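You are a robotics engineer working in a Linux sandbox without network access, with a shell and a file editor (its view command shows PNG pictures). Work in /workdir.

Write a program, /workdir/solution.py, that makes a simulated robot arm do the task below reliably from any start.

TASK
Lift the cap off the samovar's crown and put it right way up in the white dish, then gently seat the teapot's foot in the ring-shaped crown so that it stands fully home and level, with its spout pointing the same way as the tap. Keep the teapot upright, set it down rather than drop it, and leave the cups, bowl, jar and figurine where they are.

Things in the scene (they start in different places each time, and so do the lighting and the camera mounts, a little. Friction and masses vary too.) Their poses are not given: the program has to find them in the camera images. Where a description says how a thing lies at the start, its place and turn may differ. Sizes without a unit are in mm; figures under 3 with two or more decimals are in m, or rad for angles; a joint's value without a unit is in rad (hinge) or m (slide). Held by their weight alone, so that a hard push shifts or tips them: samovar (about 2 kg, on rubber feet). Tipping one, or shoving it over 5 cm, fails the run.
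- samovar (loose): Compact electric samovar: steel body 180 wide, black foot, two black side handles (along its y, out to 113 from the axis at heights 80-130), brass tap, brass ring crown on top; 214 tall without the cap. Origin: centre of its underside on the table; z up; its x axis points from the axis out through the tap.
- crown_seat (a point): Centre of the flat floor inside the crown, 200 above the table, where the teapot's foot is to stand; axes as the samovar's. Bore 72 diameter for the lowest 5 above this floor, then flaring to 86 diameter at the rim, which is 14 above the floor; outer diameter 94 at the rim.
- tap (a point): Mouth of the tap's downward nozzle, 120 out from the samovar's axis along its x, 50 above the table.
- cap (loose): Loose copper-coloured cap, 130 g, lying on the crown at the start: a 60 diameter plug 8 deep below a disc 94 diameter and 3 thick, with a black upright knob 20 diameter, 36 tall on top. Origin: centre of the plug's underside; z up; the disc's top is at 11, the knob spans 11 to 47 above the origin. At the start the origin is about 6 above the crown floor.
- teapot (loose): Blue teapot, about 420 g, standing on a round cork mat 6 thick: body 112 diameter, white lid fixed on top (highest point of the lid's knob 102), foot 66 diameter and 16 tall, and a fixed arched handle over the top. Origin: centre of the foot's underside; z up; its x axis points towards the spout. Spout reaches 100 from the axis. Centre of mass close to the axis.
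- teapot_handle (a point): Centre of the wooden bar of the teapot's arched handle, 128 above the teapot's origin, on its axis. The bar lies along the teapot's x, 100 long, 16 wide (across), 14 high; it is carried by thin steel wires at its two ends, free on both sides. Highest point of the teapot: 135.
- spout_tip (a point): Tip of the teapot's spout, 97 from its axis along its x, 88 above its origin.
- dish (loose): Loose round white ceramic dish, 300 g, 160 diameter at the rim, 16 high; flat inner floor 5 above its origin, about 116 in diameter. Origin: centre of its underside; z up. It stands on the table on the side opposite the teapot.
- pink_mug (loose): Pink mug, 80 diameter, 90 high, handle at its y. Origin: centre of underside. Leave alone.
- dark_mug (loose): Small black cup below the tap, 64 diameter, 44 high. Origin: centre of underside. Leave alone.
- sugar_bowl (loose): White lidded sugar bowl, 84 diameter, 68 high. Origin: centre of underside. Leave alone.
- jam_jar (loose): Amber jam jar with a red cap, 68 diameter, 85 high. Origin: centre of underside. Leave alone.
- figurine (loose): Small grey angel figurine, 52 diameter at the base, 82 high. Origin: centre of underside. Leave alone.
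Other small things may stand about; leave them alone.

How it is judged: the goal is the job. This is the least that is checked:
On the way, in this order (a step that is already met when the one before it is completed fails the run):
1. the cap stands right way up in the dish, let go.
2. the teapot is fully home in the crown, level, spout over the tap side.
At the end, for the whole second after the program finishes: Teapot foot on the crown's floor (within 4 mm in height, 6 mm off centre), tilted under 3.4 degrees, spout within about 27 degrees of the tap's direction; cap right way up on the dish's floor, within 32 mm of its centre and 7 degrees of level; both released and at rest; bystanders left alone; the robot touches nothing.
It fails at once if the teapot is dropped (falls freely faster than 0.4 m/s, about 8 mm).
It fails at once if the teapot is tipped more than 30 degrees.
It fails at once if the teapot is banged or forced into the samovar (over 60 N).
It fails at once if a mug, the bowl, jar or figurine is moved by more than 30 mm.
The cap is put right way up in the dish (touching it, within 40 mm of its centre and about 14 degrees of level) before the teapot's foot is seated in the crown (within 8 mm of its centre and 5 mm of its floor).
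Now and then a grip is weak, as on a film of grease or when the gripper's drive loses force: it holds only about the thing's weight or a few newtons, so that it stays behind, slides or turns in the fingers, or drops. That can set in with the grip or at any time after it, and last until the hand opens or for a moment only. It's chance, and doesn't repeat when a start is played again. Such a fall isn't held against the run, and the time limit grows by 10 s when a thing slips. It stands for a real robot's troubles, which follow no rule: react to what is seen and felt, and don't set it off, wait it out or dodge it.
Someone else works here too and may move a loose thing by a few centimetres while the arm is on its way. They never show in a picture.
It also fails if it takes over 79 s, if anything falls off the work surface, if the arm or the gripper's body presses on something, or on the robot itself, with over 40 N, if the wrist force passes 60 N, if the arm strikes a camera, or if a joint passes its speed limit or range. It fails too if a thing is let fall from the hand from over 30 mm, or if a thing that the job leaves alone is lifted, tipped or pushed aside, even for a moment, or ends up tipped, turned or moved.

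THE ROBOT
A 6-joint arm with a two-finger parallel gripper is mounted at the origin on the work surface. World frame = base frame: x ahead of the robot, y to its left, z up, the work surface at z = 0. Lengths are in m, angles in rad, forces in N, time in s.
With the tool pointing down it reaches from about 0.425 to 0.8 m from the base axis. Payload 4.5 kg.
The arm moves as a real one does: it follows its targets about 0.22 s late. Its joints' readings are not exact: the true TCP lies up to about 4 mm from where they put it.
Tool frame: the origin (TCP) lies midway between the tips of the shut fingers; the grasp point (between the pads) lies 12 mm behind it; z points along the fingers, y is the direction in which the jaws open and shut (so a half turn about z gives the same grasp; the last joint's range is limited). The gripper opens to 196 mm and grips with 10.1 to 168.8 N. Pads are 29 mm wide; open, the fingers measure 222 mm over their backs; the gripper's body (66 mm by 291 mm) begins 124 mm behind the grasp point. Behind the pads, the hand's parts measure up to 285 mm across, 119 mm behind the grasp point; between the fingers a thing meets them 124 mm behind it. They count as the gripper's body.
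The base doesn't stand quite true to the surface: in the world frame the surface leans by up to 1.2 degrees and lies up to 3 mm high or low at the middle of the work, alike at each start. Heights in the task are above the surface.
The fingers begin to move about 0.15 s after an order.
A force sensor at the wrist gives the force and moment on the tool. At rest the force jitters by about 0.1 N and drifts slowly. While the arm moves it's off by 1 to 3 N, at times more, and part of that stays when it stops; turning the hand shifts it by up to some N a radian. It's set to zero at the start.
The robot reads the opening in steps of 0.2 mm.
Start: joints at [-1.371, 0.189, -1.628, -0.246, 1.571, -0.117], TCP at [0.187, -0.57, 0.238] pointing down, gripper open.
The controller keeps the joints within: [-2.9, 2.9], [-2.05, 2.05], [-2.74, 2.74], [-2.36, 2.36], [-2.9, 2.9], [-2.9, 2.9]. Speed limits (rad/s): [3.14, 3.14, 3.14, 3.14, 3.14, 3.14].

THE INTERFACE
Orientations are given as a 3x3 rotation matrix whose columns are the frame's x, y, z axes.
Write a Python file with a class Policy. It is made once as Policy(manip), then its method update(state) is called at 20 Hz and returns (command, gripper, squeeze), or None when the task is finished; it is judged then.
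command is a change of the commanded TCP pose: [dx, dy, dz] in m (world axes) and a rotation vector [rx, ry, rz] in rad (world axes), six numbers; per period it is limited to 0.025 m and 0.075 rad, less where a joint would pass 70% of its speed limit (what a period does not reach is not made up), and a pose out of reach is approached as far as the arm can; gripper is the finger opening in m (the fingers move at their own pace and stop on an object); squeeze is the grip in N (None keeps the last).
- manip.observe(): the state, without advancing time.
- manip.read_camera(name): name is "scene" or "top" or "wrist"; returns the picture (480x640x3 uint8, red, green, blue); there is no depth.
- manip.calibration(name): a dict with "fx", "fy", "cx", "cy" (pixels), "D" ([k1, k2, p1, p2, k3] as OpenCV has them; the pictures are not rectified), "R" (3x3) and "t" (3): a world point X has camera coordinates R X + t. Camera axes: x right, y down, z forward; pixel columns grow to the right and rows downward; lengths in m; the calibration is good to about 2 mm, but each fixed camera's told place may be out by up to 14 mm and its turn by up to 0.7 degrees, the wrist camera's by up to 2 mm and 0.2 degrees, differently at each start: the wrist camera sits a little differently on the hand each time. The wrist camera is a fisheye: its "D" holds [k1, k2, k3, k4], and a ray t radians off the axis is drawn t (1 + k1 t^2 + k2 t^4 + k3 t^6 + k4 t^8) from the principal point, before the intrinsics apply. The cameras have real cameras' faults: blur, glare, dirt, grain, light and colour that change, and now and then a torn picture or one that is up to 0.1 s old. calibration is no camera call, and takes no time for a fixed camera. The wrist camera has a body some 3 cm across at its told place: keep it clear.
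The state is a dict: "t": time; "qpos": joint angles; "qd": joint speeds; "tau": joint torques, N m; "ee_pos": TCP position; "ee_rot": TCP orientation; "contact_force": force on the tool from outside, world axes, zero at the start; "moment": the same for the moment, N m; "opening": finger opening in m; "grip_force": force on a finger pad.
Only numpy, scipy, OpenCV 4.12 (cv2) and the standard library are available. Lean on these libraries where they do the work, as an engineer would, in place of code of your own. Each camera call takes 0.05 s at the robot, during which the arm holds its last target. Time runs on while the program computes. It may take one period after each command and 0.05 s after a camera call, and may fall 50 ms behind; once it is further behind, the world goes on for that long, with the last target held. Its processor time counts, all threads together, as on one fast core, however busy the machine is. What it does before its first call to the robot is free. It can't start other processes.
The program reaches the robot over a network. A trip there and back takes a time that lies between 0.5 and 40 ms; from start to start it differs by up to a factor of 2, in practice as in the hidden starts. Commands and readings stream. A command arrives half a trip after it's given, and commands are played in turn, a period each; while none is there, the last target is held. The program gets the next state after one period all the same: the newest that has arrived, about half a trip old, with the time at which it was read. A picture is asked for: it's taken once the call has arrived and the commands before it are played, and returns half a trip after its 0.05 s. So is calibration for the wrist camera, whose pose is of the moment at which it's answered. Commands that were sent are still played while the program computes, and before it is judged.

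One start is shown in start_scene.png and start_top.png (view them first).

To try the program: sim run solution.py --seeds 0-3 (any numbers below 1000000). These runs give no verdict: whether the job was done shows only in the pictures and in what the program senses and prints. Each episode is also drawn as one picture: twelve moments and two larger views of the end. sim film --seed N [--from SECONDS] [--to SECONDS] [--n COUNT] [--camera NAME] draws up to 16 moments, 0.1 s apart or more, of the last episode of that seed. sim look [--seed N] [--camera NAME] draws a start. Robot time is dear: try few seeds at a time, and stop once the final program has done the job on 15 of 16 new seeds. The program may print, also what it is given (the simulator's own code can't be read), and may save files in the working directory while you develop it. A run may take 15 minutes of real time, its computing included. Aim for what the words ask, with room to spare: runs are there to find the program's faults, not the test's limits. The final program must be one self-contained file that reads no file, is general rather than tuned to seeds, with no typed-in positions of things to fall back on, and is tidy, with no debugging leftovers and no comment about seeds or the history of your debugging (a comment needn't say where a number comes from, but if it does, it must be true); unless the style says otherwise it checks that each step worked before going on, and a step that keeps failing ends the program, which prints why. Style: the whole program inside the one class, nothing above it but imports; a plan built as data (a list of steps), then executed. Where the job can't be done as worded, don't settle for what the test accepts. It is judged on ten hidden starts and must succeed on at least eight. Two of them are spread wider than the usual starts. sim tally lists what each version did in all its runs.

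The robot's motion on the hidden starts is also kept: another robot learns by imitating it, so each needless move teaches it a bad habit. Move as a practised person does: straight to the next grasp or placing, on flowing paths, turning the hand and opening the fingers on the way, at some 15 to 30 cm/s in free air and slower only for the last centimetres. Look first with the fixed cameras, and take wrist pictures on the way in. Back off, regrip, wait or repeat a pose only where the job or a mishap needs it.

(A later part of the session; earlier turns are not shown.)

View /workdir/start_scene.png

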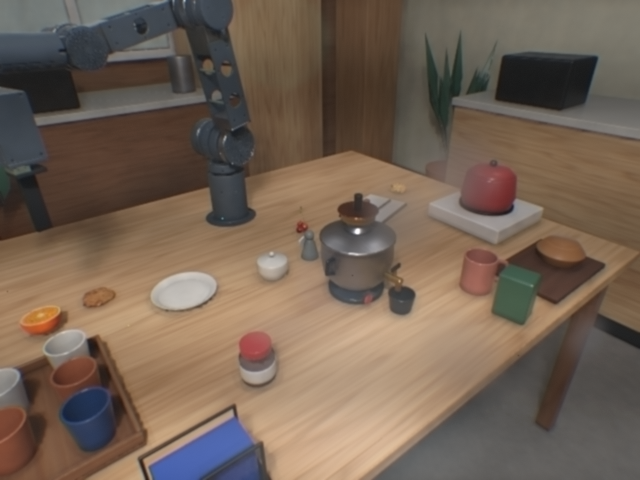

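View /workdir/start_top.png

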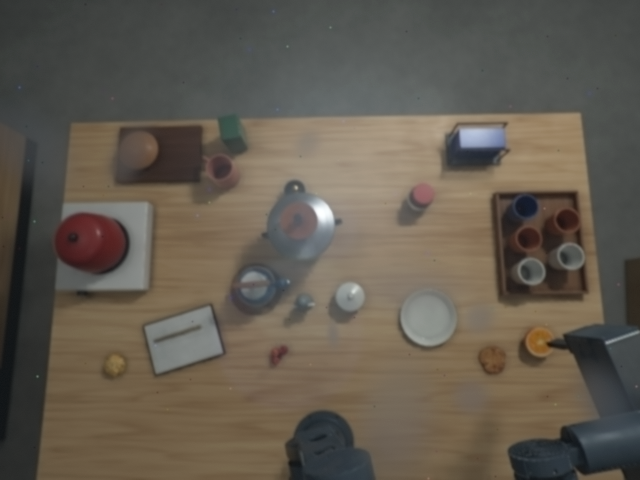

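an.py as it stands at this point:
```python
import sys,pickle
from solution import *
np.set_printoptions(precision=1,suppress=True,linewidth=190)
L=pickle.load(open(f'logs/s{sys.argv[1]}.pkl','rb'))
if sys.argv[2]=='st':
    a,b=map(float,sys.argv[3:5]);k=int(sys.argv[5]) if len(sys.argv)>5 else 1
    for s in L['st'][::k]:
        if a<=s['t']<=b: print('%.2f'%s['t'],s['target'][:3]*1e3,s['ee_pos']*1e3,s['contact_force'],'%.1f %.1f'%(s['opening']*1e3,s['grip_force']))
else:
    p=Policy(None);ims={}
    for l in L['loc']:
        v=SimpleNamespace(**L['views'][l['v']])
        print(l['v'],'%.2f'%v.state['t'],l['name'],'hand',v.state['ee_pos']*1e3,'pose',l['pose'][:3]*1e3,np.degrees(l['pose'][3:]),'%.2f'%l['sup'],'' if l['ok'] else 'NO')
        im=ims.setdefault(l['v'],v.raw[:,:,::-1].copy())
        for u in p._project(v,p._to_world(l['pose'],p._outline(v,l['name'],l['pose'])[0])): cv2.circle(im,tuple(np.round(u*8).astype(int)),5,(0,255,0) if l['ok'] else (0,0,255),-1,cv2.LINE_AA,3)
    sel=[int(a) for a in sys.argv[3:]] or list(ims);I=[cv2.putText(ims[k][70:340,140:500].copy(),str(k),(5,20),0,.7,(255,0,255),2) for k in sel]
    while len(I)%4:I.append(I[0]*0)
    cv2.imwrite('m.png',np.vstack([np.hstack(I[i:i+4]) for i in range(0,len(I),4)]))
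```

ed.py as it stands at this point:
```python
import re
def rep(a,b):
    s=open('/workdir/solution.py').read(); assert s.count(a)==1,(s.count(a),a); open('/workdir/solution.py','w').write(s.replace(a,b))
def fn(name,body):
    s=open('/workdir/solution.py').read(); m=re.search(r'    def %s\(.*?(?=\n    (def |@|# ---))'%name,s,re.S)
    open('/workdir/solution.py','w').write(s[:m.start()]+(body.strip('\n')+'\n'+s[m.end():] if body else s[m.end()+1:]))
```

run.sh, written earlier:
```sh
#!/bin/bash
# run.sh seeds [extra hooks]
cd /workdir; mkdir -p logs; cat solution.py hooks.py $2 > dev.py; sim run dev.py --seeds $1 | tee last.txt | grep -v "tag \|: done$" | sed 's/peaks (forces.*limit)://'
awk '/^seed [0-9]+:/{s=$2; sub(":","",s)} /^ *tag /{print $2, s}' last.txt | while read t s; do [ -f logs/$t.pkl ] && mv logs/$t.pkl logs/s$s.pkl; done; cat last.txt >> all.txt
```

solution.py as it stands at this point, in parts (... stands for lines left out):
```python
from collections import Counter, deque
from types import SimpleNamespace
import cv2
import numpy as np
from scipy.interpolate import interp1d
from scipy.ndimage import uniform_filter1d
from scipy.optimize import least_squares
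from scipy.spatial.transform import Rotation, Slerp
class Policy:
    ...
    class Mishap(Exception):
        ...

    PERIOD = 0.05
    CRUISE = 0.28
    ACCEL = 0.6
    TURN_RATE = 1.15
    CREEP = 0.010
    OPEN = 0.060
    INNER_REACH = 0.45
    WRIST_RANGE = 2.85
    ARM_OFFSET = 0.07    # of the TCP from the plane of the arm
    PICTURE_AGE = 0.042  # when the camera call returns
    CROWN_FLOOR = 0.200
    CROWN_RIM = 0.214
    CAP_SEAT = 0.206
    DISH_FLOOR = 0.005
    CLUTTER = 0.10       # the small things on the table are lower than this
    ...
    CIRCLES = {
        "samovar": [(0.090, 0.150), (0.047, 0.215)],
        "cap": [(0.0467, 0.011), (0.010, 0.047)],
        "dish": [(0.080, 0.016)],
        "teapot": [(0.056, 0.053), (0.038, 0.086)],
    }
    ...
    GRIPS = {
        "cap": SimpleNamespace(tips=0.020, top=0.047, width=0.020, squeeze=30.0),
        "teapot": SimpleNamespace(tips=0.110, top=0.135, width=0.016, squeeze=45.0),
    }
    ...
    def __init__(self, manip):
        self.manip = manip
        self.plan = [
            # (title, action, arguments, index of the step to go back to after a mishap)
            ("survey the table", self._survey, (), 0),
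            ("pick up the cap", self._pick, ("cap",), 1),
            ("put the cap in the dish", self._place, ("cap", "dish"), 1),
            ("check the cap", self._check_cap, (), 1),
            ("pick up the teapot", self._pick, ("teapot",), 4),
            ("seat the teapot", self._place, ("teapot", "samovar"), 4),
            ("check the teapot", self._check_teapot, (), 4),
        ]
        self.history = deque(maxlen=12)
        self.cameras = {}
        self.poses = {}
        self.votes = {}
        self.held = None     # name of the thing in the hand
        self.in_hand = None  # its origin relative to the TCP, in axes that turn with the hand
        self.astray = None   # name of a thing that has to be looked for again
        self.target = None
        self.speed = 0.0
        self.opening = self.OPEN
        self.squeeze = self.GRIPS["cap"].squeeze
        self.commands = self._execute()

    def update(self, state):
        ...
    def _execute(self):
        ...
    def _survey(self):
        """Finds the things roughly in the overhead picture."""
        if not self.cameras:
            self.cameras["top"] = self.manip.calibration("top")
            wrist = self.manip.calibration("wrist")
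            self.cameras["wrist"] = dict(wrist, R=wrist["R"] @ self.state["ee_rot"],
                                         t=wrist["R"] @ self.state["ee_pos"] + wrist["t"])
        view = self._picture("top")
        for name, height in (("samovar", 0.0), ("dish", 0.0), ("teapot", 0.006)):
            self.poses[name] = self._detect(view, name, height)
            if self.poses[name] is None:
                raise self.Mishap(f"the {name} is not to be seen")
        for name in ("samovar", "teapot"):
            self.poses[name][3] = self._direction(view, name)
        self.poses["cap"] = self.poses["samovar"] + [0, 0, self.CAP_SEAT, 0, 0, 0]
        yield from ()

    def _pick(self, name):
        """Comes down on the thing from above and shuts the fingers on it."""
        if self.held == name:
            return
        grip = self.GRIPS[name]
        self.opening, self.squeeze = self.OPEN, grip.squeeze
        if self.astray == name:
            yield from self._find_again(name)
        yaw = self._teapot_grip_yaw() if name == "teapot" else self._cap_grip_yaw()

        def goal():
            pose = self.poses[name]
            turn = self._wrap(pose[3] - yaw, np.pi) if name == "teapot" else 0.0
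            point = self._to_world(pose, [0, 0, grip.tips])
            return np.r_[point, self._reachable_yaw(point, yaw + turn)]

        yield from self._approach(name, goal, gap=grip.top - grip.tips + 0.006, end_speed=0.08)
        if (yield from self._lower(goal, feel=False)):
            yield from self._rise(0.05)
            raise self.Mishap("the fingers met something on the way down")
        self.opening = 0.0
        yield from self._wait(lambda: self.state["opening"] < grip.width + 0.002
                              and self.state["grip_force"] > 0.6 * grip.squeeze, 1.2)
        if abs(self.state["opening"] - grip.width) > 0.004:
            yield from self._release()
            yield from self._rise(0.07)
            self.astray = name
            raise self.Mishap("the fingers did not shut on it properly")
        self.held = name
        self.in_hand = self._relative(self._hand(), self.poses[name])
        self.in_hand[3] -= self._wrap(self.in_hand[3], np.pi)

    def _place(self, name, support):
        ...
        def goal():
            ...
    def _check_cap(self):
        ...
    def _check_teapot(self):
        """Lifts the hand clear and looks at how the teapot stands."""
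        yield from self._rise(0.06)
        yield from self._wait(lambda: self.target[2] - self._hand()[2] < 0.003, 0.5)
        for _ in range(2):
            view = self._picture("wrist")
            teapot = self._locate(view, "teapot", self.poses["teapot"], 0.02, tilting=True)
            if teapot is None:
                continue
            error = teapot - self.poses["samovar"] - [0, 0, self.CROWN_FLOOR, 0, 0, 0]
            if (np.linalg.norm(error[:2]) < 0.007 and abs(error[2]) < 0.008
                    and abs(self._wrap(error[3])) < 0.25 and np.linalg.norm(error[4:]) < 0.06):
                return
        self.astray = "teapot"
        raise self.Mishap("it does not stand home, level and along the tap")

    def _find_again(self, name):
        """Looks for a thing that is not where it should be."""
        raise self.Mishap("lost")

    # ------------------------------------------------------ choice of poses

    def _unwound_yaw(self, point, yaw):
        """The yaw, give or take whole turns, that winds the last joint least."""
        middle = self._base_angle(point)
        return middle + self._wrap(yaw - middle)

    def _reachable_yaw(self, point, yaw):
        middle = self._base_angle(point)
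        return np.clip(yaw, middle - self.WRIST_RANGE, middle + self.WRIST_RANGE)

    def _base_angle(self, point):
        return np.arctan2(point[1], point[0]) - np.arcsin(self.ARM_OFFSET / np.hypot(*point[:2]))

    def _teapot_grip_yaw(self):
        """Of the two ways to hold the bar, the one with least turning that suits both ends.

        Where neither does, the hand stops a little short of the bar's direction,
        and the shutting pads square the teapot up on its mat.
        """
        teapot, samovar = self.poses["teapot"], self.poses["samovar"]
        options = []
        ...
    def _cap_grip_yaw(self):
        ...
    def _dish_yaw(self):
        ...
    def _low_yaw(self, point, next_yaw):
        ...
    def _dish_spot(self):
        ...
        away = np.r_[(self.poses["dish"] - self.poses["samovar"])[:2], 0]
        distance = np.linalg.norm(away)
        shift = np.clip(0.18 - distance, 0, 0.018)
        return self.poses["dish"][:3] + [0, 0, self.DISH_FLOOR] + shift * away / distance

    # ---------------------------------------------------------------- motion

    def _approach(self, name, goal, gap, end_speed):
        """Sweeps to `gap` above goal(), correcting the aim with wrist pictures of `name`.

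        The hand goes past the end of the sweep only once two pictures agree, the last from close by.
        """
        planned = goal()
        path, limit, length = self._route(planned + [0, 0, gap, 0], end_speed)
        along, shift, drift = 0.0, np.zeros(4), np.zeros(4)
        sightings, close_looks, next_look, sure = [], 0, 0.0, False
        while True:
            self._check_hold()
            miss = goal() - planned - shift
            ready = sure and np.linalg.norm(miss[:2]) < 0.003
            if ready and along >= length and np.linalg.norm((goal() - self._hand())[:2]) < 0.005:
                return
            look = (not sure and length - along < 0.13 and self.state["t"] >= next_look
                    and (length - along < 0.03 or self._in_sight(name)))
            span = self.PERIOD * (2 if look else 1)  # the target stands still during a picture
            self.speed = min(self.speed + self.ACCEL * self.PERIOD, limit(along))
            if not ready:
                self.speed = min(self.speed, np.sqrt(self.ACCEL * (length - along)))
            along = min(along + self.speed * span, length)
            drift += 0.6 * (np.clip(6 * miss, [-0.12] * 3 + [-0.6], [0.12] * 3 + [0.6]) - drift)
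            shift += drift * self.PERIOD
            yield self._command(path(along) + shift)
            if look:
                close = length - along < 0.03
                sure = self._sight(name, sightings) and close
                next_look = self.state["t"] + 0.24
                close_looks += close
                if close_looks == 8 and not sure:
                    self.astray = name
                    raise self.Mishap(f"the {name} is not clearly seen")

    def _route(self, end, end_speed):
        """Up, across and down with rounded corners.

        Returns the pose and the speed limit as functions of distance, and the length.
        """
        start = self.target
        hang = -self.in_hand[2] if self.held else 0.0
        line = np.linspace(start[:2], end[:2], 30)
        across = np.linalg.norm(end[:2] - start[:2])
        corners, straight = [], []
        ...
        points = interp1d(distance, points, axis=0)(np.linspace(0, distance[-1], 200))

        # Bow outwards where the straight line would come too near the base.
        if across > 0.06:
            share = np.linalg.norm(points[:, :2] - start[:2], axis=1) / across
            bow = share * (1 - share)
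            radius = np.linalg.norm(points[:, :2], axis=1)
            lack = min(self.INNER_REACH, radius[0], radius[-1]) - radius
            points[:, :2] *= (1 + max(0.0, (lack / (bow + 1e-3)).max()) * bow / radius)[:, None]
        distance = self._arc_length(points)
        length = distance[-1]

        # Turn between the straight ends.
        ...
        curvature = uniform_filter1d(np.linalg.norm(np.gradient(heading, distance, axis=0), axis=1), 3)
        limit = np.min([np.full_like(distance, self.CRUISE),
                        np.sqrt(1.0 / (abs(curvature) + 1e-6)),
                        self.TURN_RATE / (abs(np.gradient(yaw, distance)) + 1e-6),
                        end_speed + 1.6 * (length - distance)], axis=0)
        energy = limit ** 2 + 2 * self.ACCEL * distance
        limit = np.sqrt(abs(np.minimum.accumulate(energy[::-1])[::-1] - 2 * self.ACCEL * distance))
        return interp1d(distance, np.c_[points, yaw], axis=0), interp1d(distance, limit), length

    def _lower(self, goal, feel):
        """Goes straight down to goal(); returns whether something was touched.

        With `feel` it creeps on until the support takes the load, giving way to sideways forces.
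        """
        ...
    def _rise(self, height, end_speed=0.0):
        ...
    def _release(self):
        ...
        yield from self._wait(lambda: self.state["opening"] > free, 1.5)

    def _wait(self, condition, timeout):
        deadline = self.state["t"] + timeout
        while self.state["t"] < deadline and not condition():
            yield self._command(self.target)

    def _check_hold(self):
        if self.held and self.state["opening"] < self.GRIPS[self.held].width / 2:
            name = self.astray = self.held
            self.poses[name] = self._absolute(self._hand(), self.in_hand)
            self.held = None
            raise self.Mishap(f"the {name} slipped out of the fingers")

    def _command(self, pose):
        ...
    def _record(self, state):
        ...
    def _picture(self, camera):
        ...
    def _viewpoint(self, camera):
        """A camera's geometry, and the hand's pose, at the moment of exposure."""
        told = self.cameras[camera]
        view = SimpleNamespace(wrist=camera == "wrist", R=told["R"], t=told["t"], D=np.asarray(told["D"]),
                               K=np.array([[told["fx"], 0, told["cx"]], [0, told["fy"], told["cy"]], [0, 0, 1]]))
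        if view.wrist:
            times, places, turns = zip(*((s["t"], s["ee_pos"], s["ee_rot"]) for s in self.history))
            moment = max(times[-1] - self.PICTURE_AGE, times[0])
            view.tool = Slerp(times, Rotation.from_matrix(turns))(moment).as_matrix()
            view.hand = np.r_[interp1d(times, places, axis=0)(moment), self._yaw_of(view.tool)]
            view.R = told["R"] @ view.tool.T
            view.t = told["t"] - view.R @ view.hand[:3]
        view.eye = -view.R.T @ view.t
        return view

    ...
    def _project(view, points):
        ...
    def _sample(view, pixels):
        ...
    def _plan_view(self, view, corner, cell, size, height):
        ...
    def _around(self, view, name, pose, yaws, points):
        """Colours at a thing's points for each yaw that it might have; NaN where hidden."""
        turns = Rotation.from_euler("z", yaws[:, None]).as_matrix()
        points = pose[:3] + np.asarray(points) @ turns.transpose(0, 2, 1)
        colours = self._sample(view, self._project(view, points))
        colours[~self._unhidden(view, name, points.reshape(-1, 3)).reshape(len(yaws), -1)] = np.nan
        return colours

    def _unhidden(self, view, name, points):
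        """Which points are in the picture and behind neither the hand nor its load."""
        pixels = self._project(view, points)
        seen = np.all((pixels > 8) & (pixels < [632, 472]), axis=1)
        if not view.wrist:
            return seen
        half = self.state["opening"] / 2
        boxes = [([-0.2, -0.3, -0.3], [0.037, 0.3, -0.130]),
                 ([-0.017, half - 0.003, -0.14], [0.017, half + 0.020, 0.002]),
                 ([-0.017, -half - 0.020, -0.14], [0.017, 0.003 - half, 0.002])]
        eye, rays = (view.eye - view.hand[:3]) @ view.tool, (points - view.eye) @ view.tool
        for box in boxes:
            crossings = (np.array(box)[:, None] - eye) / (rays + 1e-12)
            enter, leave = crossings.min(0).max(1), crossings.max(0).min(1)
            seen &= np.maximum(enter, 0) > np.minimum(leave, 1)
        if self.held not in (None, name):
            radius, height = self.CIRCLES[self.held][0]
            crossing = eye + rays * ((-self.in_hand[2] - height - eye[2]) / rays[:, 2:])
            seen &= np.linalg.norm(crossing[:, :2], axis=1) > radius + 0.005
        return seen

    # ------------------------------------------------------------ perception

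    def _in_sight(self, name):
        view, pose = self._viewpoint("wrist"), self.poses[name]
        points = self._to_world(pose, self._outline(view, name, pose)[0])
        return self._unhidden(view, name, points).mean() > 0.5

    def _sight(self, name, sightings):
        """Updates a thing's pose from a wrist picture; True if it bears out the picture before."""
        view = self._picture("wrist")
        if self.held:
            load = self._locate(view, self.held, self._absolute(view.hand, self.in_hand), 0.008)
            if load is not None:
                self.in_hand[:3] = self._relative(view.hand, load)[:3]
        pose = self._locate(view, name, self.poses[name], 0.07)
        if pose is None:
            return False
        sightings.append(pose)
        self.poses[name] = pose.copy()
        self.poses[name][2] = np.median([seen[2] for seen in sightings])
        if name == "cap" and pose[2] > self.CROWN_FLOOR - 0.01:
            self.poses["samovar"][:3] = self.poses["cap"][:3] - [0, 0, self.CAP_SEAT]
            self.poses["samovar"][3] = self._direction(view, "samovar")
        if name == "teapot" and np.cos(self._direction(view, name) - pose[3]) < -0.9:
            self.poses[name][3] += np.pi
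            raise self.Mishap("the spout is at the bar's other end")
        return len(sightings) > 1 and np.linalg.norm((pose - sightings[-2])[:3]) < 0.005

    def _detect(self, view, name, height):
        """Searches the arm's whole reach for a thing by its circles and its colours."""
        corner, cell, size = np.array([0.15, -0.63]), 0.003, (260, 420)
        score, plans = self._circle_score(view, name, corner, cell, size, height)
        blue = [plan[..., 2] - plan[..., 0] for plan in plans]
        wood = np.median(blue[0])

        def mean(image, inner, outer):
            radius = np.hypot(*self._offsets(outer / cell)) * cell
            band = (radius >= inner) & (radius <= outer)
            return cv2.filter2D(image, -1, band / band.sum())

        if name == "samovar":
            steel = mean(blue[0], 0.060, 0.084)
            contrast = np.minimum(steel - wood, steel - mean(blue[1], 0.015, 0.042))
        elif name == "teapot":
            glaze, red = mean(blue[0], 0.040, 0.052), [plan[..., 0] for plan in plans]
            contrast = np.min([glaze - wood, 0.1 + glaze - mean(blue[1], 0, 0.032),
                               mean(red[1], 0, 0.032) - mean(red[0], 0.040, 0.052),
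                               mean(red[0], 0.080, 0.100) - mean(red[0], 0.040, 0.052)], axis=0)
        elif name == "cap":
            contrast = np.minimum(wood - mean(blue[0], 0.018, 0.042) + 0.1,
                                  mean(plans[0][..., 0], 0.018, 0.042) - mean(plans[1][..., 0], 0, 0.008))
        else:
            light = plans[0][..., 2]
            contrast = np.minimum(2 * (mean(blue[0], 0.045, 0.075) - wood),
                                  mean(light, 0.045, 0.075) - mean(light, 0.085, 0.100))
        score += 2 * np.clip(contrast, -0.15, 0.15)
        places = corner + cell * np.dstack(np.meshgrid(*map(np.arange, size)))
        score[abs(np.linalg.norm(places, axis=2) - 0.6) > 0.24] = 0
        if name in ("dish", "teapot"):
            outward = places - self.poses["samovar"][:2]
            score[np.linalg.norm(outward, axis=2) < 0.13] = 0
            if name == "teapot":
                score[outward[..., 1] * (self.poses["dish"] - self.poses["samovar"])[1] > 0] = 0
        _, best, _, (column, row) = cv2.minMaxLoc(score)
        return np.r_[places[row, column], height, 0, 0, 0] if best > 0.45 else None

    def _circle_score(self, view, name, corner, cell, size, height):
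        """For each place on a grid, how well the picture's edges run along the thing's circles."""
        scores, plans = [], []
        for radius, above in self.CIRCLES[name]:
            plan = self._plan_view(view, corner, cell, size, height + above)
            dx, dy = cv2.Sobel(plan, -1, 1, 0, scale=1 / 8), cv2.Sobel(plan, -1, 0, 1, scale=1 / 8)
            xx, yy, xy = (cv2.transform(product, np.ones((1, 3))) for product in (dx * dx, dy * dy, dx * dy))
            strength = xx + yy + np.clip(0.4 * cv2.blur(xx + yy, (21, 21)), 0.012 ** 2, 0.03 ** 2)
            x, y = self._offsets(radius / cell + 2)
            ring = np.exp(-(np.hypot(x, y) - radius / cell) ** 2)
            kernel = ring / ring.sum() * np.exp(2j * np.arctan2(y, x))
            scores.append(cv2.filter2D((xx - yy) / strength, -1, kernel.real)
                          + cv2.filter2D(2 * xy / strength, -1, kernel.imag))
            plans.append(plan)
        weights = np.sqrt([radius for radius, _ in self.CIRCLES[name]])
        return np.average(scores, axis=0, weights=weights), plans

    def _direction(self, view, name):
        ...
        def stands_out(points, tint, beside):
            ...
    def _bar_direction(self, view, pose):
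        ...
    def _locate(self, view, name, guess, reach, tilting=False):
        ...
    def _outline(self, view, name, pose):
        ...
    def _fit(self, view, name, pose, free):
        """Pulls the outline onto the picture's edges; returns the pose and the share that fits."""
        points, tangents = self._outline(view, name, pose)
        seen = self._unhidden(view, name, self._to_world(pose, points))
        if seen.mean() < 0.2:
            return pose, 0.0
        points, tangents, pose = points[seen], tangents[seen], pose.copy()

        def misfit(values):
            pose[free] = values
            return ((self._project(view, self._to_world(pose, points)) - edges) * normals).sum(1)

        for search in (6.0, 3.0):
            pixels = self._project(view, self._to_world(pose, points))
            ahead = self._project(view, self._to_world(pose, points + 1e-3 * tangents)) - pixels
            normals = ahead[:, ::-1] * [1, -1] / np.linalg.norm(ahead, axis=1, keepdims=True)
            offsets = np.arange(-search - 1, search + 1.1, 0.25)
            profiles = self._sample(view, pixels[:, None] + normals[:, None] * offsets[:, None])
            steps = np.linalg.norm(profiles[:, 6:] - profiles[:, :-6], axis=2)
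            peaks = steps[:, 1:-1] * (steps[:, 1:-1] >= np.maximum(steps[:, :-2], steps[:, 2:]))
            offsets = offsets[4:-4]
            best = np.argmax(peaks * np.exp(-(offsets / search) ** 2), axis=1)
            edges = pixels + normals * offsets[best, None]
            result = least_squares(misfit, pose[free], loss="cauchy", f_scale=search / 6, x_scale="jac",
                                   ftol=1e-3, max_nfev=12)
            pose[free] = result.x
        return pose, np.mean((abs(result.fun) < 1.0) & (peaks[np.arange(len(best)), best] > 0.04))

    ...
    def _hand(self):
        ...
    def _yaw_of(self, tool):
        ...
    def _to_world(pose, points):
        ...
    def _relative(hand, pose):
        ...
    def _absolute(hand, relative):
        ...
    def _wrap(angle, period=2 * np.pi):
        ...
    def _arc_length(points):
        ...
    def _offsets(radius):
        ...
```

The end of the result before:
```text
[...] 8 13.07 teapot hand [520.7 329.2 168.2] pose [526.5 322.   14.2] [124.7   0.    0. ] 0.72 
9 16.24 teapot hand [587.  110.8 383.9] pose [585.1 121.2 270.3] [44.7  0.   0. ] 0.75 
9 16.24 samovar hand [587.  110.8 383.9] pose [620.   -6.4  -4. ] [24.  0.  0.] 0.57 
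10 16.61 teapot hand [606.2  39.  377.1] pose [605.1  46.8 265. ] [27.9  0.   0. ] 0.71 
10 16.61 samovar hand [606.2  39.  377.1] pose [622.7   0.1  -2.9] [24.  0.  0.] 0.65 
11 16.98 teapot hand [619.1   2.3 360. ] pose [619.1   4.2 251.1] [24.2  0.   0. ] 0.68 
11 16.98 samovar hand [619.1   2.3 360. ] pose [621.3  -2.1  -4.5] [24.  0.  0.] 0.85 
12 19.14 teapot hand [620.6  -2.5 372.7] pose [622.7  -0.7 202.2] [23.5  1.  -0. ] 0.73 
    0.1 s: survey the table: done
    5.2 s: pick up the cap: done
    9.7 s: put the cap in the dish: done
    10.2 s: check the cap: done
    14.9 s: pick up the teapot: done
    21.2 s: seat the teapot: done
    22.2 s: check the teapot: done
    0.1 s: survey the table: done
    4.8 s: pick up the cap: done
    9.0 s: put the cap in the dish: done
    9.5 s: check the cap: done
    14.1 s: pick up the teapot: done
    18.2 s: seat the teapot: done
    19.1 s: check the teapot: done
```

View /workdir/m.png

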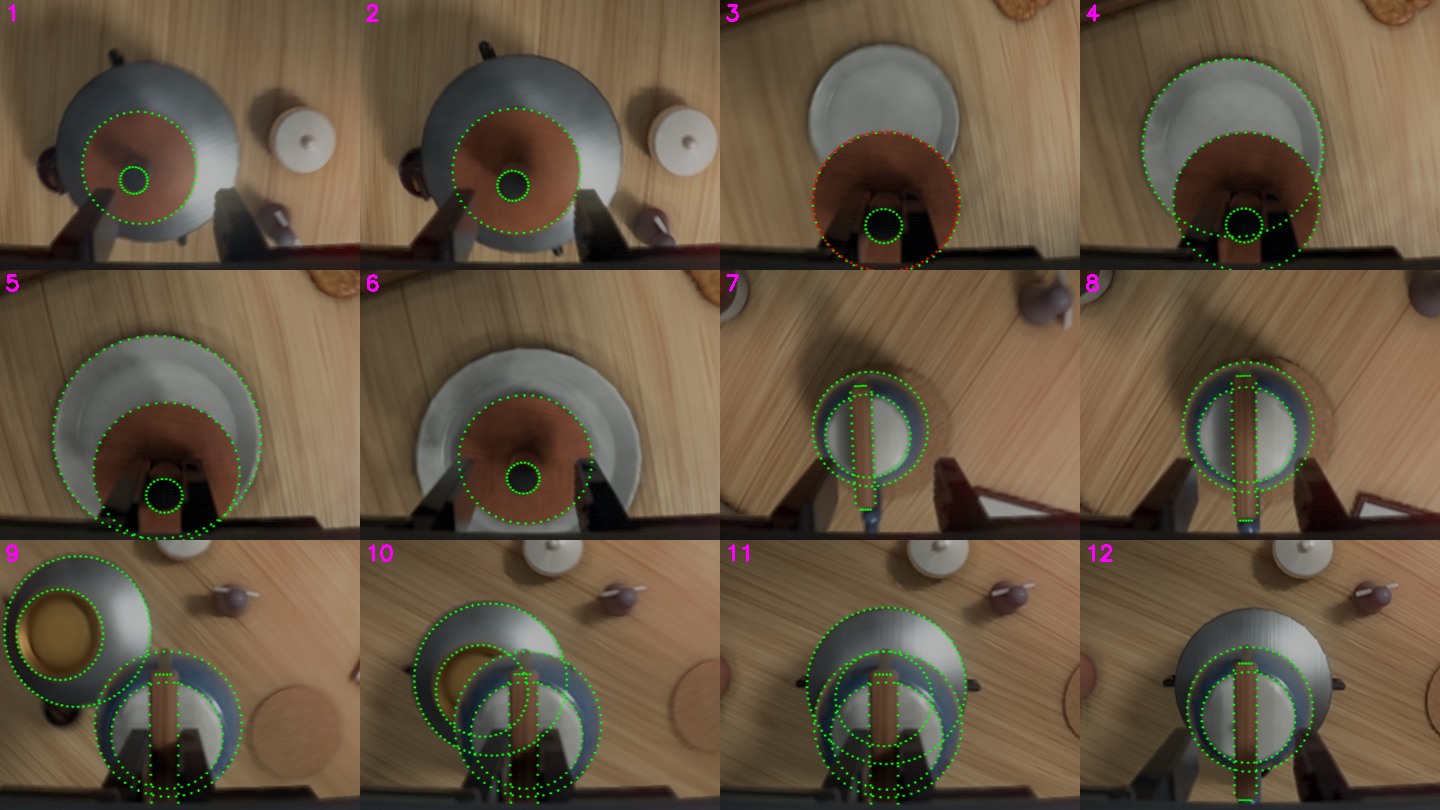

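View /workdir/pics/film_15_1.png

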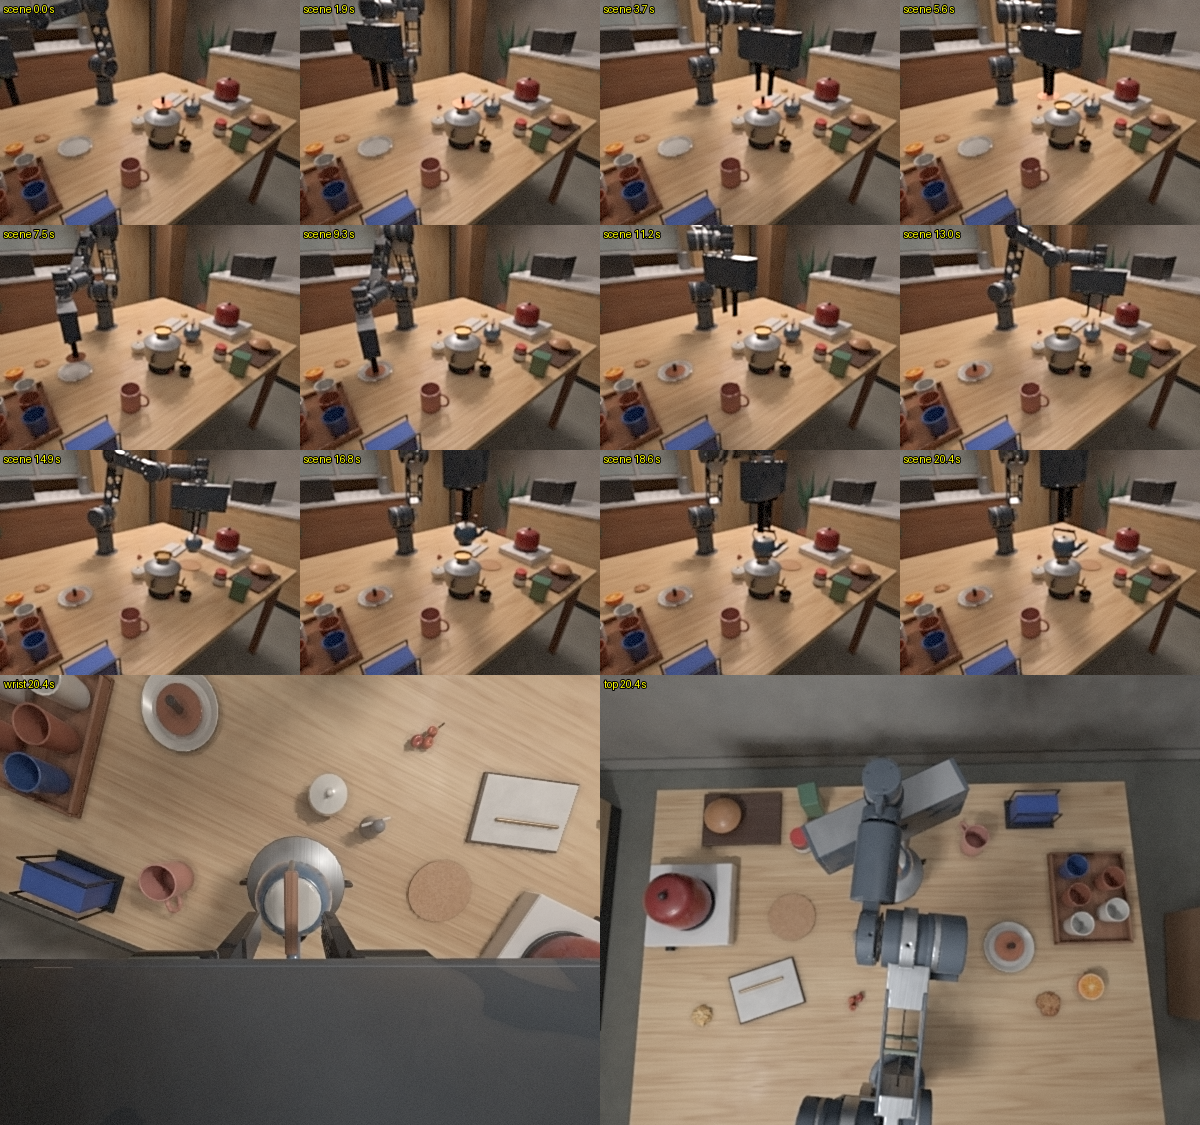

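```bash
cd /workdir; python3 an.py 1 st 16.9 18.4; echo; python3 an.py 0 st 20 21.3; python3 an.py 1 st 13 14.4 2;python3 an.py 0 v 1 3 6 7 8 10 11 12 13 15 16 >/dev/null; python3 -c "
import pickle;L=pickle.load(open('logs/s1.pkl','rb'));print([round(s['cpu'],3) for s in L['st'] if s['cpu']>.012])"
```

View /workdir/m.png

```text
16.91 [621.3  -0.7 341.3] [617.6   4.9 364.6] [ 0.4 -1.1 -2.9] 15.7 45.0
17.02 [621.1  -1.  338. ] [620.    1.2 355.8] [ 0.1 -0.2 -3.2] 15.7 45.0
17.07 [620.9  -1.4 334.9] [620.4   0.5 352. ] [-0.6 -0.1 -4.6] 15.7 45.0
17.12 [620.8  -1.8 332.2] [620.7   0.1 348.8] [-0.6  0.5 -3.2] 15.7 45.0
17.18 [620.6  -2.  331.9] [621.1  -0.2 345.5] [ 0.2  0.9 -3.3] 15.7 45.0
17.23 [620.6  -2.1 329.7] [621.2  -0.6 341.9] [-0.1  0.5 -4.8] 15.7 45.0
17.27 [620.5  -2.2 327.4] [621.1  -0.9 338.7] [-0.5 -0.4 -4.5] 15.7 45.0
17.32 [620.5  -2.3 325.2] [620.9  -1.3 336.1] [-0.6 -0.3 -5. ] 15.7 45.0
17.38 [620.5  -2.3 322.9] [620.9  -1.6 334.1] [-0.7 -0.4 -4.2] 15.7 45.0
17.43 [620.5  -2.3 320.7] [620.9  -1.8 332.3] [-0.9 -0.2 -3.7] 15.7 45.0
17.48 [620.5  -2.4 318.4] [620.8  -2.  330.4] [-0.  -0.1 -3.2] 15.7 45.0
17.52 [620.5  -2.4 316.5] [620.8  -2.2 328.3] [-0.3  0.3 -3.1] 15.7 45.0
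17.57 [620.4  -2.4 315. ] [620.7  -2.3 326.2] [-0.7  0.3 -3.4] 15.7 45.0
17.62 [620.4  -2.4 313.7] [620.6  -2.4 324.1] [-0.9  0.4 -3.2] 15.7 45.0
17.68 [620.4  -2.4 312.7] [620.6  -2.4 321.9] [-0.7  0.1 -3.5] 15.7 45.0
17.73 [620.4  -2.4 311.9] [620.5  -2.4 319.9] [-0.1  1.4 -3.5] 15.7 45.0
17.77 [620.4  -2.4 311.3] [620.5  -2.4 318. ] [-0.9  0.2 -3.5] 15.7 45.0
17.82 [620.4  -2.4 310.8] [620.5  -2.5 316.4] [-0.3  0.5 -3.6] 15.7 45.0
17.88 [620.4  -2.4 310.3] [620.5  -2.5 315.1] [-0.1  0.2 -3.2] 15.7 45.0
17.93 [620.4  -2.4 314.2] [620.6  -2.5 314.2] [0.4 0.4 3.6] 15.7 45.0
17.98 [620.4  -2.4 314.2] [621.1  -2.6 314.1] [-1.6  0.3  6. ] 15.7 45.0
18.02 [620.4  -2.4 314.2] [621.3  -2.6 314.1] [-2.2  0.4  7.5] 15.7 45.0
18.07 [620.4  -2.4 314.2] [621.3  -2.6 314.1] [-2.4  0.5  5.6] 15.7 45.0
18.12 [620.4  -2.4 314.2] [621.2  -2.6 314.1] [-2.1  0.3  4.8] 15.7 45.0
18.18 [620.4  -2.4 314.2] [621.   -2.6 314.1] [-0.3 -0.   0.2] 18.3 0.0
18.23 [620.4  -2.4 315.7] [620.7  -2.5 314.1] [-0.8 -0.2  0.2] 26.3 0.0
18.27 [620.4  -2.4 318.7] [620.5  -2.5 314.3] [-0.3  0.1  0.2] 36.2 0.0
18.32 [620.4  -2.4 323.2] [620.5  -2.5 314.5] [-0.4  0.  -0. ] 47.0 0.0
18.38 [620.4  -2.4 329.2] [620.4  -2.5 314.9] [-0.3 -0.1 -0.3] 55.4 0.0

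20.05 [540.1  70.3 334.1] [539.6  69.2 336.8] [-0.9 -0.2 -4.4] 15.9 45.0
20.10 [540.1  70.3 331.9] [539.5  69.1 337.2] [-0.6 -0.1 -4. ] 15.9 45.0
20.15 [540.1  70.3 329.6] [539.5  69.1 337.4] [-0.6 -0.1 -4.2] 15.9 45.0
20.20 [540.1  70.3 327.4] [539.5  69.  337.2] [-0.9 -0.1 -3.2] 15.9 45.0
20.25 [540.1  70.3 325.1] [539.5  68.9 336.3] [-0.9 -0.1 -3.7] 15.9 45.0
20.30 [540.1  70.3 323.2] [539.5  68.8 334.8] [-0.7  0.2 -3.6] 15.9 45.0
20.35 [540.1  70.3 321.7] [539.4  68.7 332.9] [-1.1 -0.3 -4.1] 15.9 45.0
20.40 [540.1  70.3 320.4] [539.4  68.6 330.9] [-0.8 -0.  -3.8] 15.9 45.0
20.45 [540.1  70.3 319.5] [539.3  68.6 328.8] [-1.   0.3 -4.5] 15.9 45.0
20.50 [540.1  70.3 318.7] [539.3  68.6 326.8] [-1.2 -0.4 -4.6] 15.9 45.0
20.55 [540.1  70.3 318. ] [539.3  68.5 324.9] [-0.8 -0.3 -4.6] 15.9 45.0
20.60 [540.1  70.3 317.5] [539.3  68.5 323.3] [-0.1 -0.1 -4.6] 15.9 45.0
20.65 [540.1  70.3 317. ] [539.3  68.5 322. ] [-0.4 -0.4 -4.7] 15.9 45.0
20.70 [540.1  70.3 316.5] [539.3  68.5 320.9] [ 0.2 -0.2 -4.2] 15.9 45.0
20.75 [540.1  70.3 316. ] [539.4  68.5 320. ] [-0.4 -0.2 -4.3] 15.9 45.0
20.80 [540.1  70.3 315.5] [539.4  68.5 319.3] [-0.1 -0.4 -3.9] 15.9 45.0
20.85 [540.1  70.3 315. ] [539.4  68.5 318.5] [ 0.2 -0.5 -3.6] 15.9 45.0
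20.90 [540.1  70.3 318.1] [539.5  68.4 318.1] [-0.1 -0.8  0.1] 15.9 45.0
20.95 [540.1  70.3 318.1] [539.8  68.4 318. ] [-1.3 -1.1  3.1] 15.9 45.0
21.00 [540.1  70.3 318.1] [540.   68.4 318. ] [-2.  -1.2  5.6] 15.9 45.0
21.05 [540.1  70.3 318.1] [540.   68.4 318. ] [-1.9 -0.8  4.6] 15.9 45.0
21.10 [540.1  70.3 318.1] [540.   68.4 318. ] [-1.2 -0.9  5.5] 15.9 45.0
21.15 [540.1  70.3 318.1] [539.7  68.4 317.9] [ 0.4 -0.   0.4] 17.4 0.5
21.20 [540.1  70.3 319.6] [539.2  68.4 317.6] [-0.8 -0.4  0. ] 24.8 0.0
21.25 [540.1  70.3 322.6] [539.   68.4 317.7] [-0.6  0.   0. ] 34.6 0.0
21.30 [540.1  70.3 327.1] [539.1  68.4 317.9] [-0.9  0.4 -0.2] 45.1 0.0
13.00 [526.1 323.4 153.5] [518.2 331.2 174.2] [-0.1 -0.3  0.9] 59.9 0.0
13.17 [526.5 322.4 154.1] [523.3 326.4 160.4] [ 0.4  0.8 -0.1] 59.9 0.0
13.27 [526.5 322.2 146.1] [524.8 324.5 156.5] [ 0.9  0.8 -0.5] 59.9 0.0
13.37 [526.5 322.1 138.1] [526.1 323.4 154.6] [0.4 0.5 1.3] 59.9 0.0
13.47 [526.5 322.  130.1] [526.6 322.8 150.2] [-0.1 -0.6  1. ] 59.9 0.0
13.57 [526.5 322.  124.6] [526.5 322.3 143.4] [ 0.1 -0.3  0.9] 59.9 0.0
13.67 [526.5 322.  123.5] [526.5 322.1 135.9] [ 1.1  0.3 -0.4] 59.9 0.0
13.77 [526.5 322.  123.5] [526.3 321.9 129.6] [ 0.9  0.  -0.8] 59.9 0.0
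13.87 [526.5 322.  123.5] [526.3 321.8 126.1] [ 0.4  0.2 -0.8] 57.5 0.0
13.97 [526.5 322.  123.5] [526.5 321.9 124.7] [-0.   0.4 -0.3] 39.4 0.0
14.07 [526.5 322.  123.5] [526.6 321.9 124.2] [0.1 0.1 0.1] 17.8 0.0
14.17 [526.5 322.  128. ] [526.7 322.  124.1] [-0.6 -0.3  2.4] 15.7 45.0
14.27 [526.5 322.  138.5] [526.7 322.  124.1] [-0.5 -0.2  2.8] 15.7 45.0
14.37 [526.5 322.  155. ] [525.5 321.4 124.6] [-0.5  0.1 -5.2] 15.7 45.0
[0.175, 0.017, 0.019, 0.025, 0.023, 0.029, 0.017, 0.024, 0.028, 0.038, 0.038, 0.034, 0.028]
```

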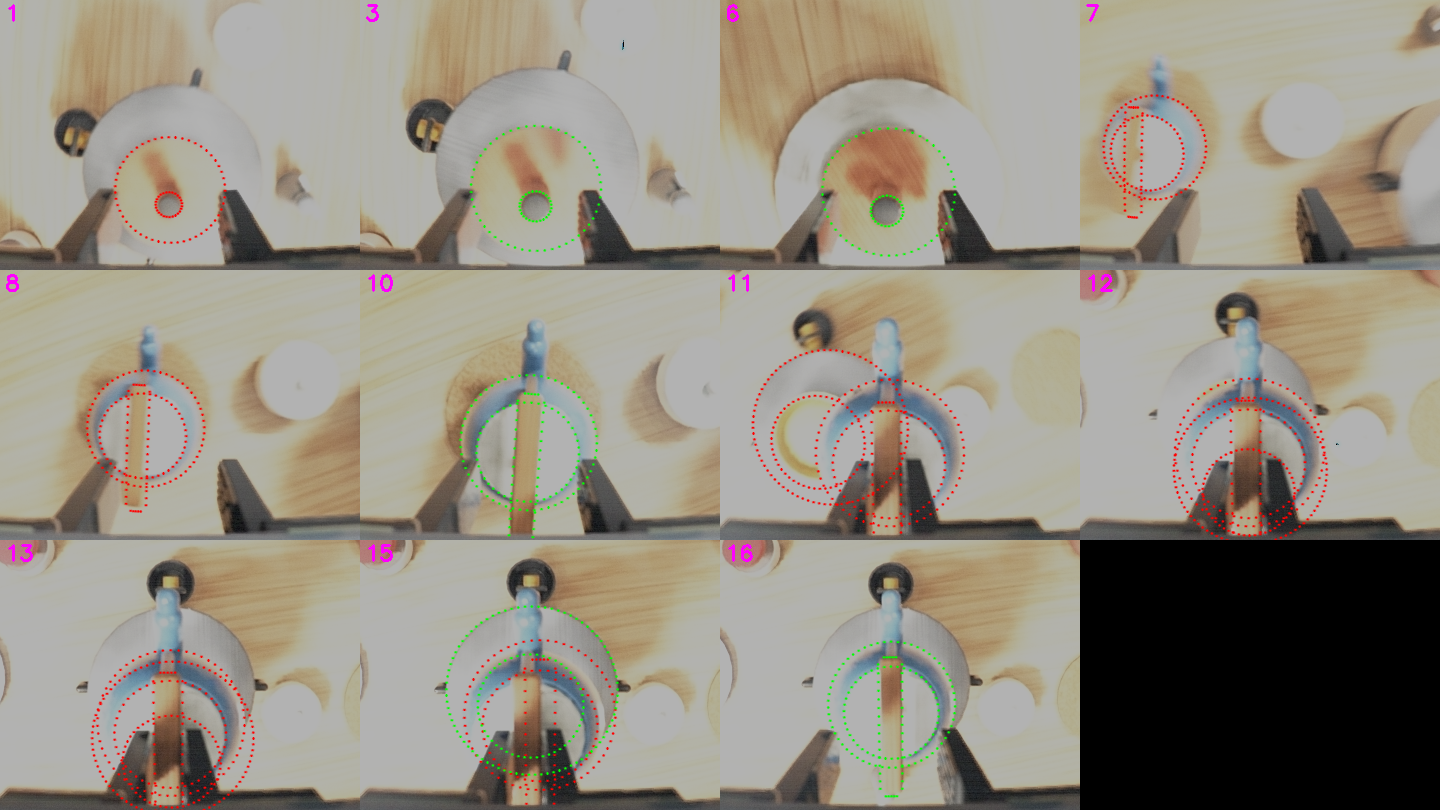

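```bash
cd /workdir; python3 - <<'E'
from ed import *
rep('''            return ((self._project(view, self._to_world(pose, points)) - edges) * normals).sum(1)
''','''            return found * ((self._project(view, self._to_world(pose, points)) - edges) * normals).sum(1)
''')
rep('''            edges = pixels + normals * offsets[best, None]
''','''            edges = pixels + normals * offsets[best, None]
            found = peaks[np.arange(len(best)), best] > 0.02  # glare can wipe an edge out
''')
rep('''        return pose, np.mean((abs(result.fun) < 1.0) & (peaks[np.arange(len(best)), best] > 0.04))''',
'''        return pose, np.mean(found & (abs(result.fun) < 1.0)) / max(found.mean(), 0.6)''')
rep('''            x, y = self._offsets(radius / cell + 2)
''','''            if view.wrist:
                coarse = np.meshgrid(*(np.arange(1.5, n, 4) * cell + at for n, at in zip(size, corner)), height + above)
                seen = self._unhidden(view, name, np.concatenate(coarse, axis=2))
                strength /= cv2.resize(seen.astype(np.float32), size) ** 2 + 1e-6
            x, y = self._offsets(radius / cell + 2)
''')
fn('_unhidden','''
    def _unhidden(self, view, name, points):
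        """Which points are in the picture and behind neither the hand nor its load."""
        pixels = self._project(view, points)
        seen = np.all((pixels > 8) & (pixels < [632, 472]), axis=-1)
        if not view.wrist:
            return seen
        half = self.state["opening"] / 2
        body_and_fingers = [([-0.2, -0.3, -0.3], [0.037, 0.3, -0.130]),
                            ([-0.017, half - 0.003, -0.14], [0.017, half + 0.020, 0.002]),
                            ([-0.017, -half - 0.020, -0.14], [0.017, 0.003 - half, 0.002])]
        eye, rays = (view.eye - view.hand[:3]) @ view.tool, (points - view.eye) @ view.tool + 1e-12
        for box in body_and_fingers:
            crossings = np.array([(corner - eye) / rays for corner in box])
            enter, leave = crossings.min(0).max(-1), crossings.max(0).min(-1)
            seen &= np.maximum(enter, 0) > np.minimum(leave, 1)
        if self.held not in (None, name):
            radius, height = self.CIRCLES[self.held][0]
            crossing = eye + rays * ((-self.in_hand[2] - height - eye[2]) / rays[..., 2:])
            seen &= np.linalg.norm(crossing[..., :2], axis=-1) > radius + 0.006
        return seen
''')
rep('self._unhidden(view, name, points.reshape(-1, 3)).reshape(len(yaws), -1)','self._unhidden(view, name, points)')
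rep('self._absolute(view.hand, self.in_hand), 0.008)','self._absolute(view.hand, self.in_hand), 0.0)')
rep('''        self.poses[name][2] = np.median([seen[2] for seen in sightings])
        if name == "cap" and pose[2] > self.CROWN_FLOOR - 0.01:
''','''        if name in self.levels:
            self.table_points.append(pose[:3] - [0, 0, self.levels[name]])
            self._level_things()
        else:
            self.poses[name][2] = np.median([seen[2] for seen in sightings])
        if name == "cap" and name in self.levels:
''')
rep('''    def _detect(self''','''    def _level_things(self):
        """Fits the table's slight lean to all sightings, and stands the untouched things on it."""
        points = np.array(self.table_points)

        def height(plane, places):
            return 0.003 * plane[0] + 0.012 * (places[..., :2] - self.poses["samovar"][:2]) @ plane[1:]

        plane = least_squares(lambda plane: np.r_[plane, (height(plane, points) - points[:, 2]) / 0.003],
                              np.zeros(3), loss="soft_l1", ftol=1e-3).x
        for name, level in self.levels.items():
            self.poses[name][2] = level + height(plane, self.poses[name])

    def _detect(self''')
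rep('''        self.votes = {}
''','''        self.votes = {}
        self.levels = {"samovar": 0.0, "dish": 0.0, "teapot": 0.006, "cap": self.CAP_SEAT}  # until picked up
        self.table_points = []
''')
rep('''        for name, height in (("samovar", 0.0), ("dish", 0.0), ("teapot", 0.006)):
            self.poses[name] = self._detect(view, name, height)''','''        for name in ("samovar", "dish", "teapot"):
            self.poses[name] = self._detect(view, name, self.levels[name])''')
rep('''        self.held = name
''','''        self.held = name
        self.levels.pop(name, None)
''')
fn('_approach','''
    def _approach(self, name, goal, gap, end_speed):
        """Sweeps to `gap` above goal(), correcting the aim with wrist pictures of `name`.

        The hand goes past the end of the sweep only once two pictures agree, the last from close by.
        """
        planned = goal()
        path, limit, length = self._route(planned + [0, 0, gap, 0], end_speed)
        along, shift, drift = 0.0, np.zeros(4), np.zeros(4)
        sightings, close_looks, sure = [], 0, False
        next_time, next_mark = 0.0, self.FIRST_LOOK
        while True:
            self._check_hold()
            left, aim = max(length - along, 0.0), goal()
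            miss = aim - planned - shift
            ready = sure and np.linalg.norm(miss[:2]) < 0.004 and np.linalg.norm((aim - self._hand())[:2]) < 0.007
            if ready and left == 0:
                return
            close = left < self.LAST_LOOK
            look = (not sure and left < next_mark and self.state["t"] >= next_time
                    and (close or self._in_sight(name)))
            self.speed = min(self.speed + self.ACCEL * self.PERIOD, limit(length - left))
            if ready:
                along += self.speed * self.PERIOD
            else:
                self.speed = min(self.speed, np.sqrt(2 * self.ACCEL * left))
                # The target stands still during a picture, so it is sent ahead first.
                along += min(self.speed * self.PERIOD * (1 + look), left + 1e-9)
            drift += 0.6 * (np.clip(6 * miss, [-0.12] * 3 + [-0.6], [0.12] * 3 + [0.6]) - drift)
            shift += drift * self.PERIOD
            yield self._command(path(along) + shift)
            if look:
                sure = self._sight(name, sightings) and close
                next_time, next_mark = self.state["t"] + 0.09, max(left / 2, self.LAST_LOOK)
                close_looks += close
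                if close_looks == 8 and not sure:
                    self.astray = name
                    raise self.Mishap(f"the {name} is not clearly seen")
''')
rep('''        return interp1d(distance, np.c_[points, yaw], axis=0), interp1d(distance, limit), length''',
'''        path = interp1d(distance, np.c_[points, yaw], axis=0, fill_value="extrapolate")
        return path, interp1d(distance, limit), length''')
rep('''    INNER_REACH''','''    FIRST_LOOK = 0.15    # way left to go at the first and last wrist pictures
    LAST_LOOK = 0.03
    INNER_REACH''')
fn('_find_again','''
    def _find_again(self, name):
        """Looks for a thing that has gone astray: from where the hand is, then from higher up."""
        yield from self._wait(lambda: self.state["opening"] > self.OPEN - 0.003 and self._settled(), 0.8)
        heights = (self.CAP_SEAT if name == "cap" else self.CROWN_FLOOR, 0.003)
        for lookout, reach in ((0.0, 0.06), (0.0, 0.12), (0.38, 0.15), (0.38, 0.3)):
            yield from self._rise(lookout - self.target[2])
            yield from self._wait(self._settled, 0.5)
            view = self._picture("wrist")
            for height in heights:
                guess = self.poses[name].copy()
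                guess[2] = height
                if height > self.CLUTTER:
                    guess[:2] = self.poses["samovar"][:2]
                pose = self._locate(view, name, guess, 0.03 if height > self.CLUTTER else reach)
                if pose is not None:
                    self.poses[name], self.astray = pose, None
                    self.votes.pop(name, None)
                    return
        raise self.Mishap(f"the {name} is nowhere to be seen upright")
''')
rep('lambda: self.target[2] - self._hand()[2] < 0.003, 0.5','self._settled, 0.5')
rep('''    def _check_hold(self''','''    def _settled(self):
        return np.linalg.norm((self.target - self._hand())[:3]) < 0.005

    def _check_hold(self''')
E
./run.sh 2-9
```

```text
seed 2: ran (21.47 s, 0.17 s of it while the program computed)
   {'wrist_N': 11.4, 'joint_speed': 0.47}; upsets: ['dish was moved 19 mm at 6.5 s']
  printed:
      touch True [1.4814 0.4767 5.9601 0.043 ] inhand [ 0.0004 -0.0016 -0.0148  0.    ]
      touch True [ 0.3814 -0.2417  0.8062 -0.0089] inhand [-0.0001 -0.0019 -0.1112  0.    ]
seed 3: ran (20.72 s, 0.23 s of it while the program computed)
   {'wrist_N': 12.69, 'joint_speed': 0.36}; upsets: ['dish was moved 25 mm at 5.5 s']
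  printed:
      touch True [1.697  0.4446 6.0272 0.0167] inhand [ 0.0007 -0.0013 -0.015   3.1416]
      touch True [ 0.5722 -0.1906  2.5521  0.0015] inhand [-0.0001 -0.001  -0.108   6.2832]
seed 4: ran (20.52 s, 0.23 s of it while the program computed)
   {'wrist_N': 8.9, 'joint_speed': 0.5}
  printed:
      touch True [ 0.5245 -0.6178  0.9513  0.022 ] inhand [-0.0011 -0.0013 -0.0207  0.    ]
      touch True [ 0.3339 -0.2702 -8.8749 -0.1331] inhand [-0.0028 -0.0011 -0.1179  0.    ]
seed 5: ran (22.08 s, 0.24 s of it while the program computed)
   {'wrist_N': 14.78, 'joint_speed': 0.47}
  printed:
      touch True [ 1.1066 -0.8374  4.4824  0.1082] inhand [-0.0008 -0.0024 -0.0158  0.    ]
    12.4 s: seat the teapot: the teapot slipped out of the fingers
      touch True [ 0.6467 -0.2709  2.6023  0.0233] inhand [ 0.0006 -0.0014 -0.1058  0.    ]
seed 6: ran (21.59 s, 0.18 s of it while the program computed)
   {'wrist_N': 11.62, 'joint_speed': 0.32}
  printed:
      touch True [ 0.8708 -0.924   6.116   0.0175] inhand [-0.0002 -0.0021 -0.0258 -0.    ]
      touch True [ 0.6299 -0.269  -1.8886  0.013 ] inhand [-0.0018 -0.0018 -0.1177  0.    ]
seed 7: ran (20.27 s, 0.17 s of it while the program computed)
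   {'wrist_N': 12.52, 'joint_speed': 0.49}
  printed:
      touch True [ 0.6477 -0.4595 -2.316   0.0194] inhand [-0.0005 -0.0006 -0.0204 -0.    ]
      touch True [ 0.4095 -0.2058  1.9318  0.0095] inhand [ 0.0024 -0.0012 -0.1109  0.    ]
seed 8: ran (20.02 s, 0.23 s of it while the program computed)
   {'wrist_N': 8.82, 'joint_speed': 0.29}; upsets: ['dish was moved 16 mm at 6.9 s']
  printed:
      touch True [ 0.9757 -0.8866  3.4634  0.0489] inhand [ 0.001  -0.0006 -0.0149  3.1416]
      touch True [ 0.3958 -0.1281 -1.4706 -0.0009] inhand [-0.0022 -0.0009 -0.1092  0.    ]
seed 9: ran (24.57 s, 0.23 s of it while the program computed)
   {'wrist_N': 26.31, 'joint_speed': 0.31}; upsets: ['dish was moved 22 mm at 6.6 s']
  printed:
      touch True [ 2.1738  0.6693  8.266  -0.0442] inhand [ 0.0003 -0.0026 -0.0101  0.    ]
    8.8 s: put the cap in the dish: it is 8 mm off the height at which it should stand
      touch True [ 2.3688  0.5392  8.4828 -0.2911] inhand [ 0.0006 -0.0026 -0.0091  0.    ]
    10.6 s: put the cap in the dish: it is 8 mm off the height at which it should stand
      touch True [1.7589 0.5489 8.0845 0.0464] inhand [ 0.0006 -0.0027 -0.0091  0.    ]
    12.4 s: put the cap in the dish: it is 8 mm off the height at which it should stand
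      touch True [1.4684 0.4167 7.6818 0.006 ] inhand [ 0.0006 -0.0027 -0.0093  0.    ]
      touch True [ 0.6919 -0.2378  5.0892 -0.1421] inhand [ 0.0014 -0.0022 -0.1034  3.1416]
seed 2 drawn, picture: /workdir/pics/film_23_2.png
seed 3 drawn, picture: /workdir/pics/film_23_3.png
seed 4 drawn, picture: /workdir/pics/film_23_4.png
seed 5 drawn, picture: /workdir/pics/film_23_5.png
seed 6 drawn, picture: /workdir/pics/film_23_6.png
seed 7 drawn, picture: /workdir/pics/film_23_7.png
seed 8 drawn, picture: /workdir/pics/film_23_8.png
seed 9 drawn, picture: /workdir/pics/film_23_9.png
8 run
```

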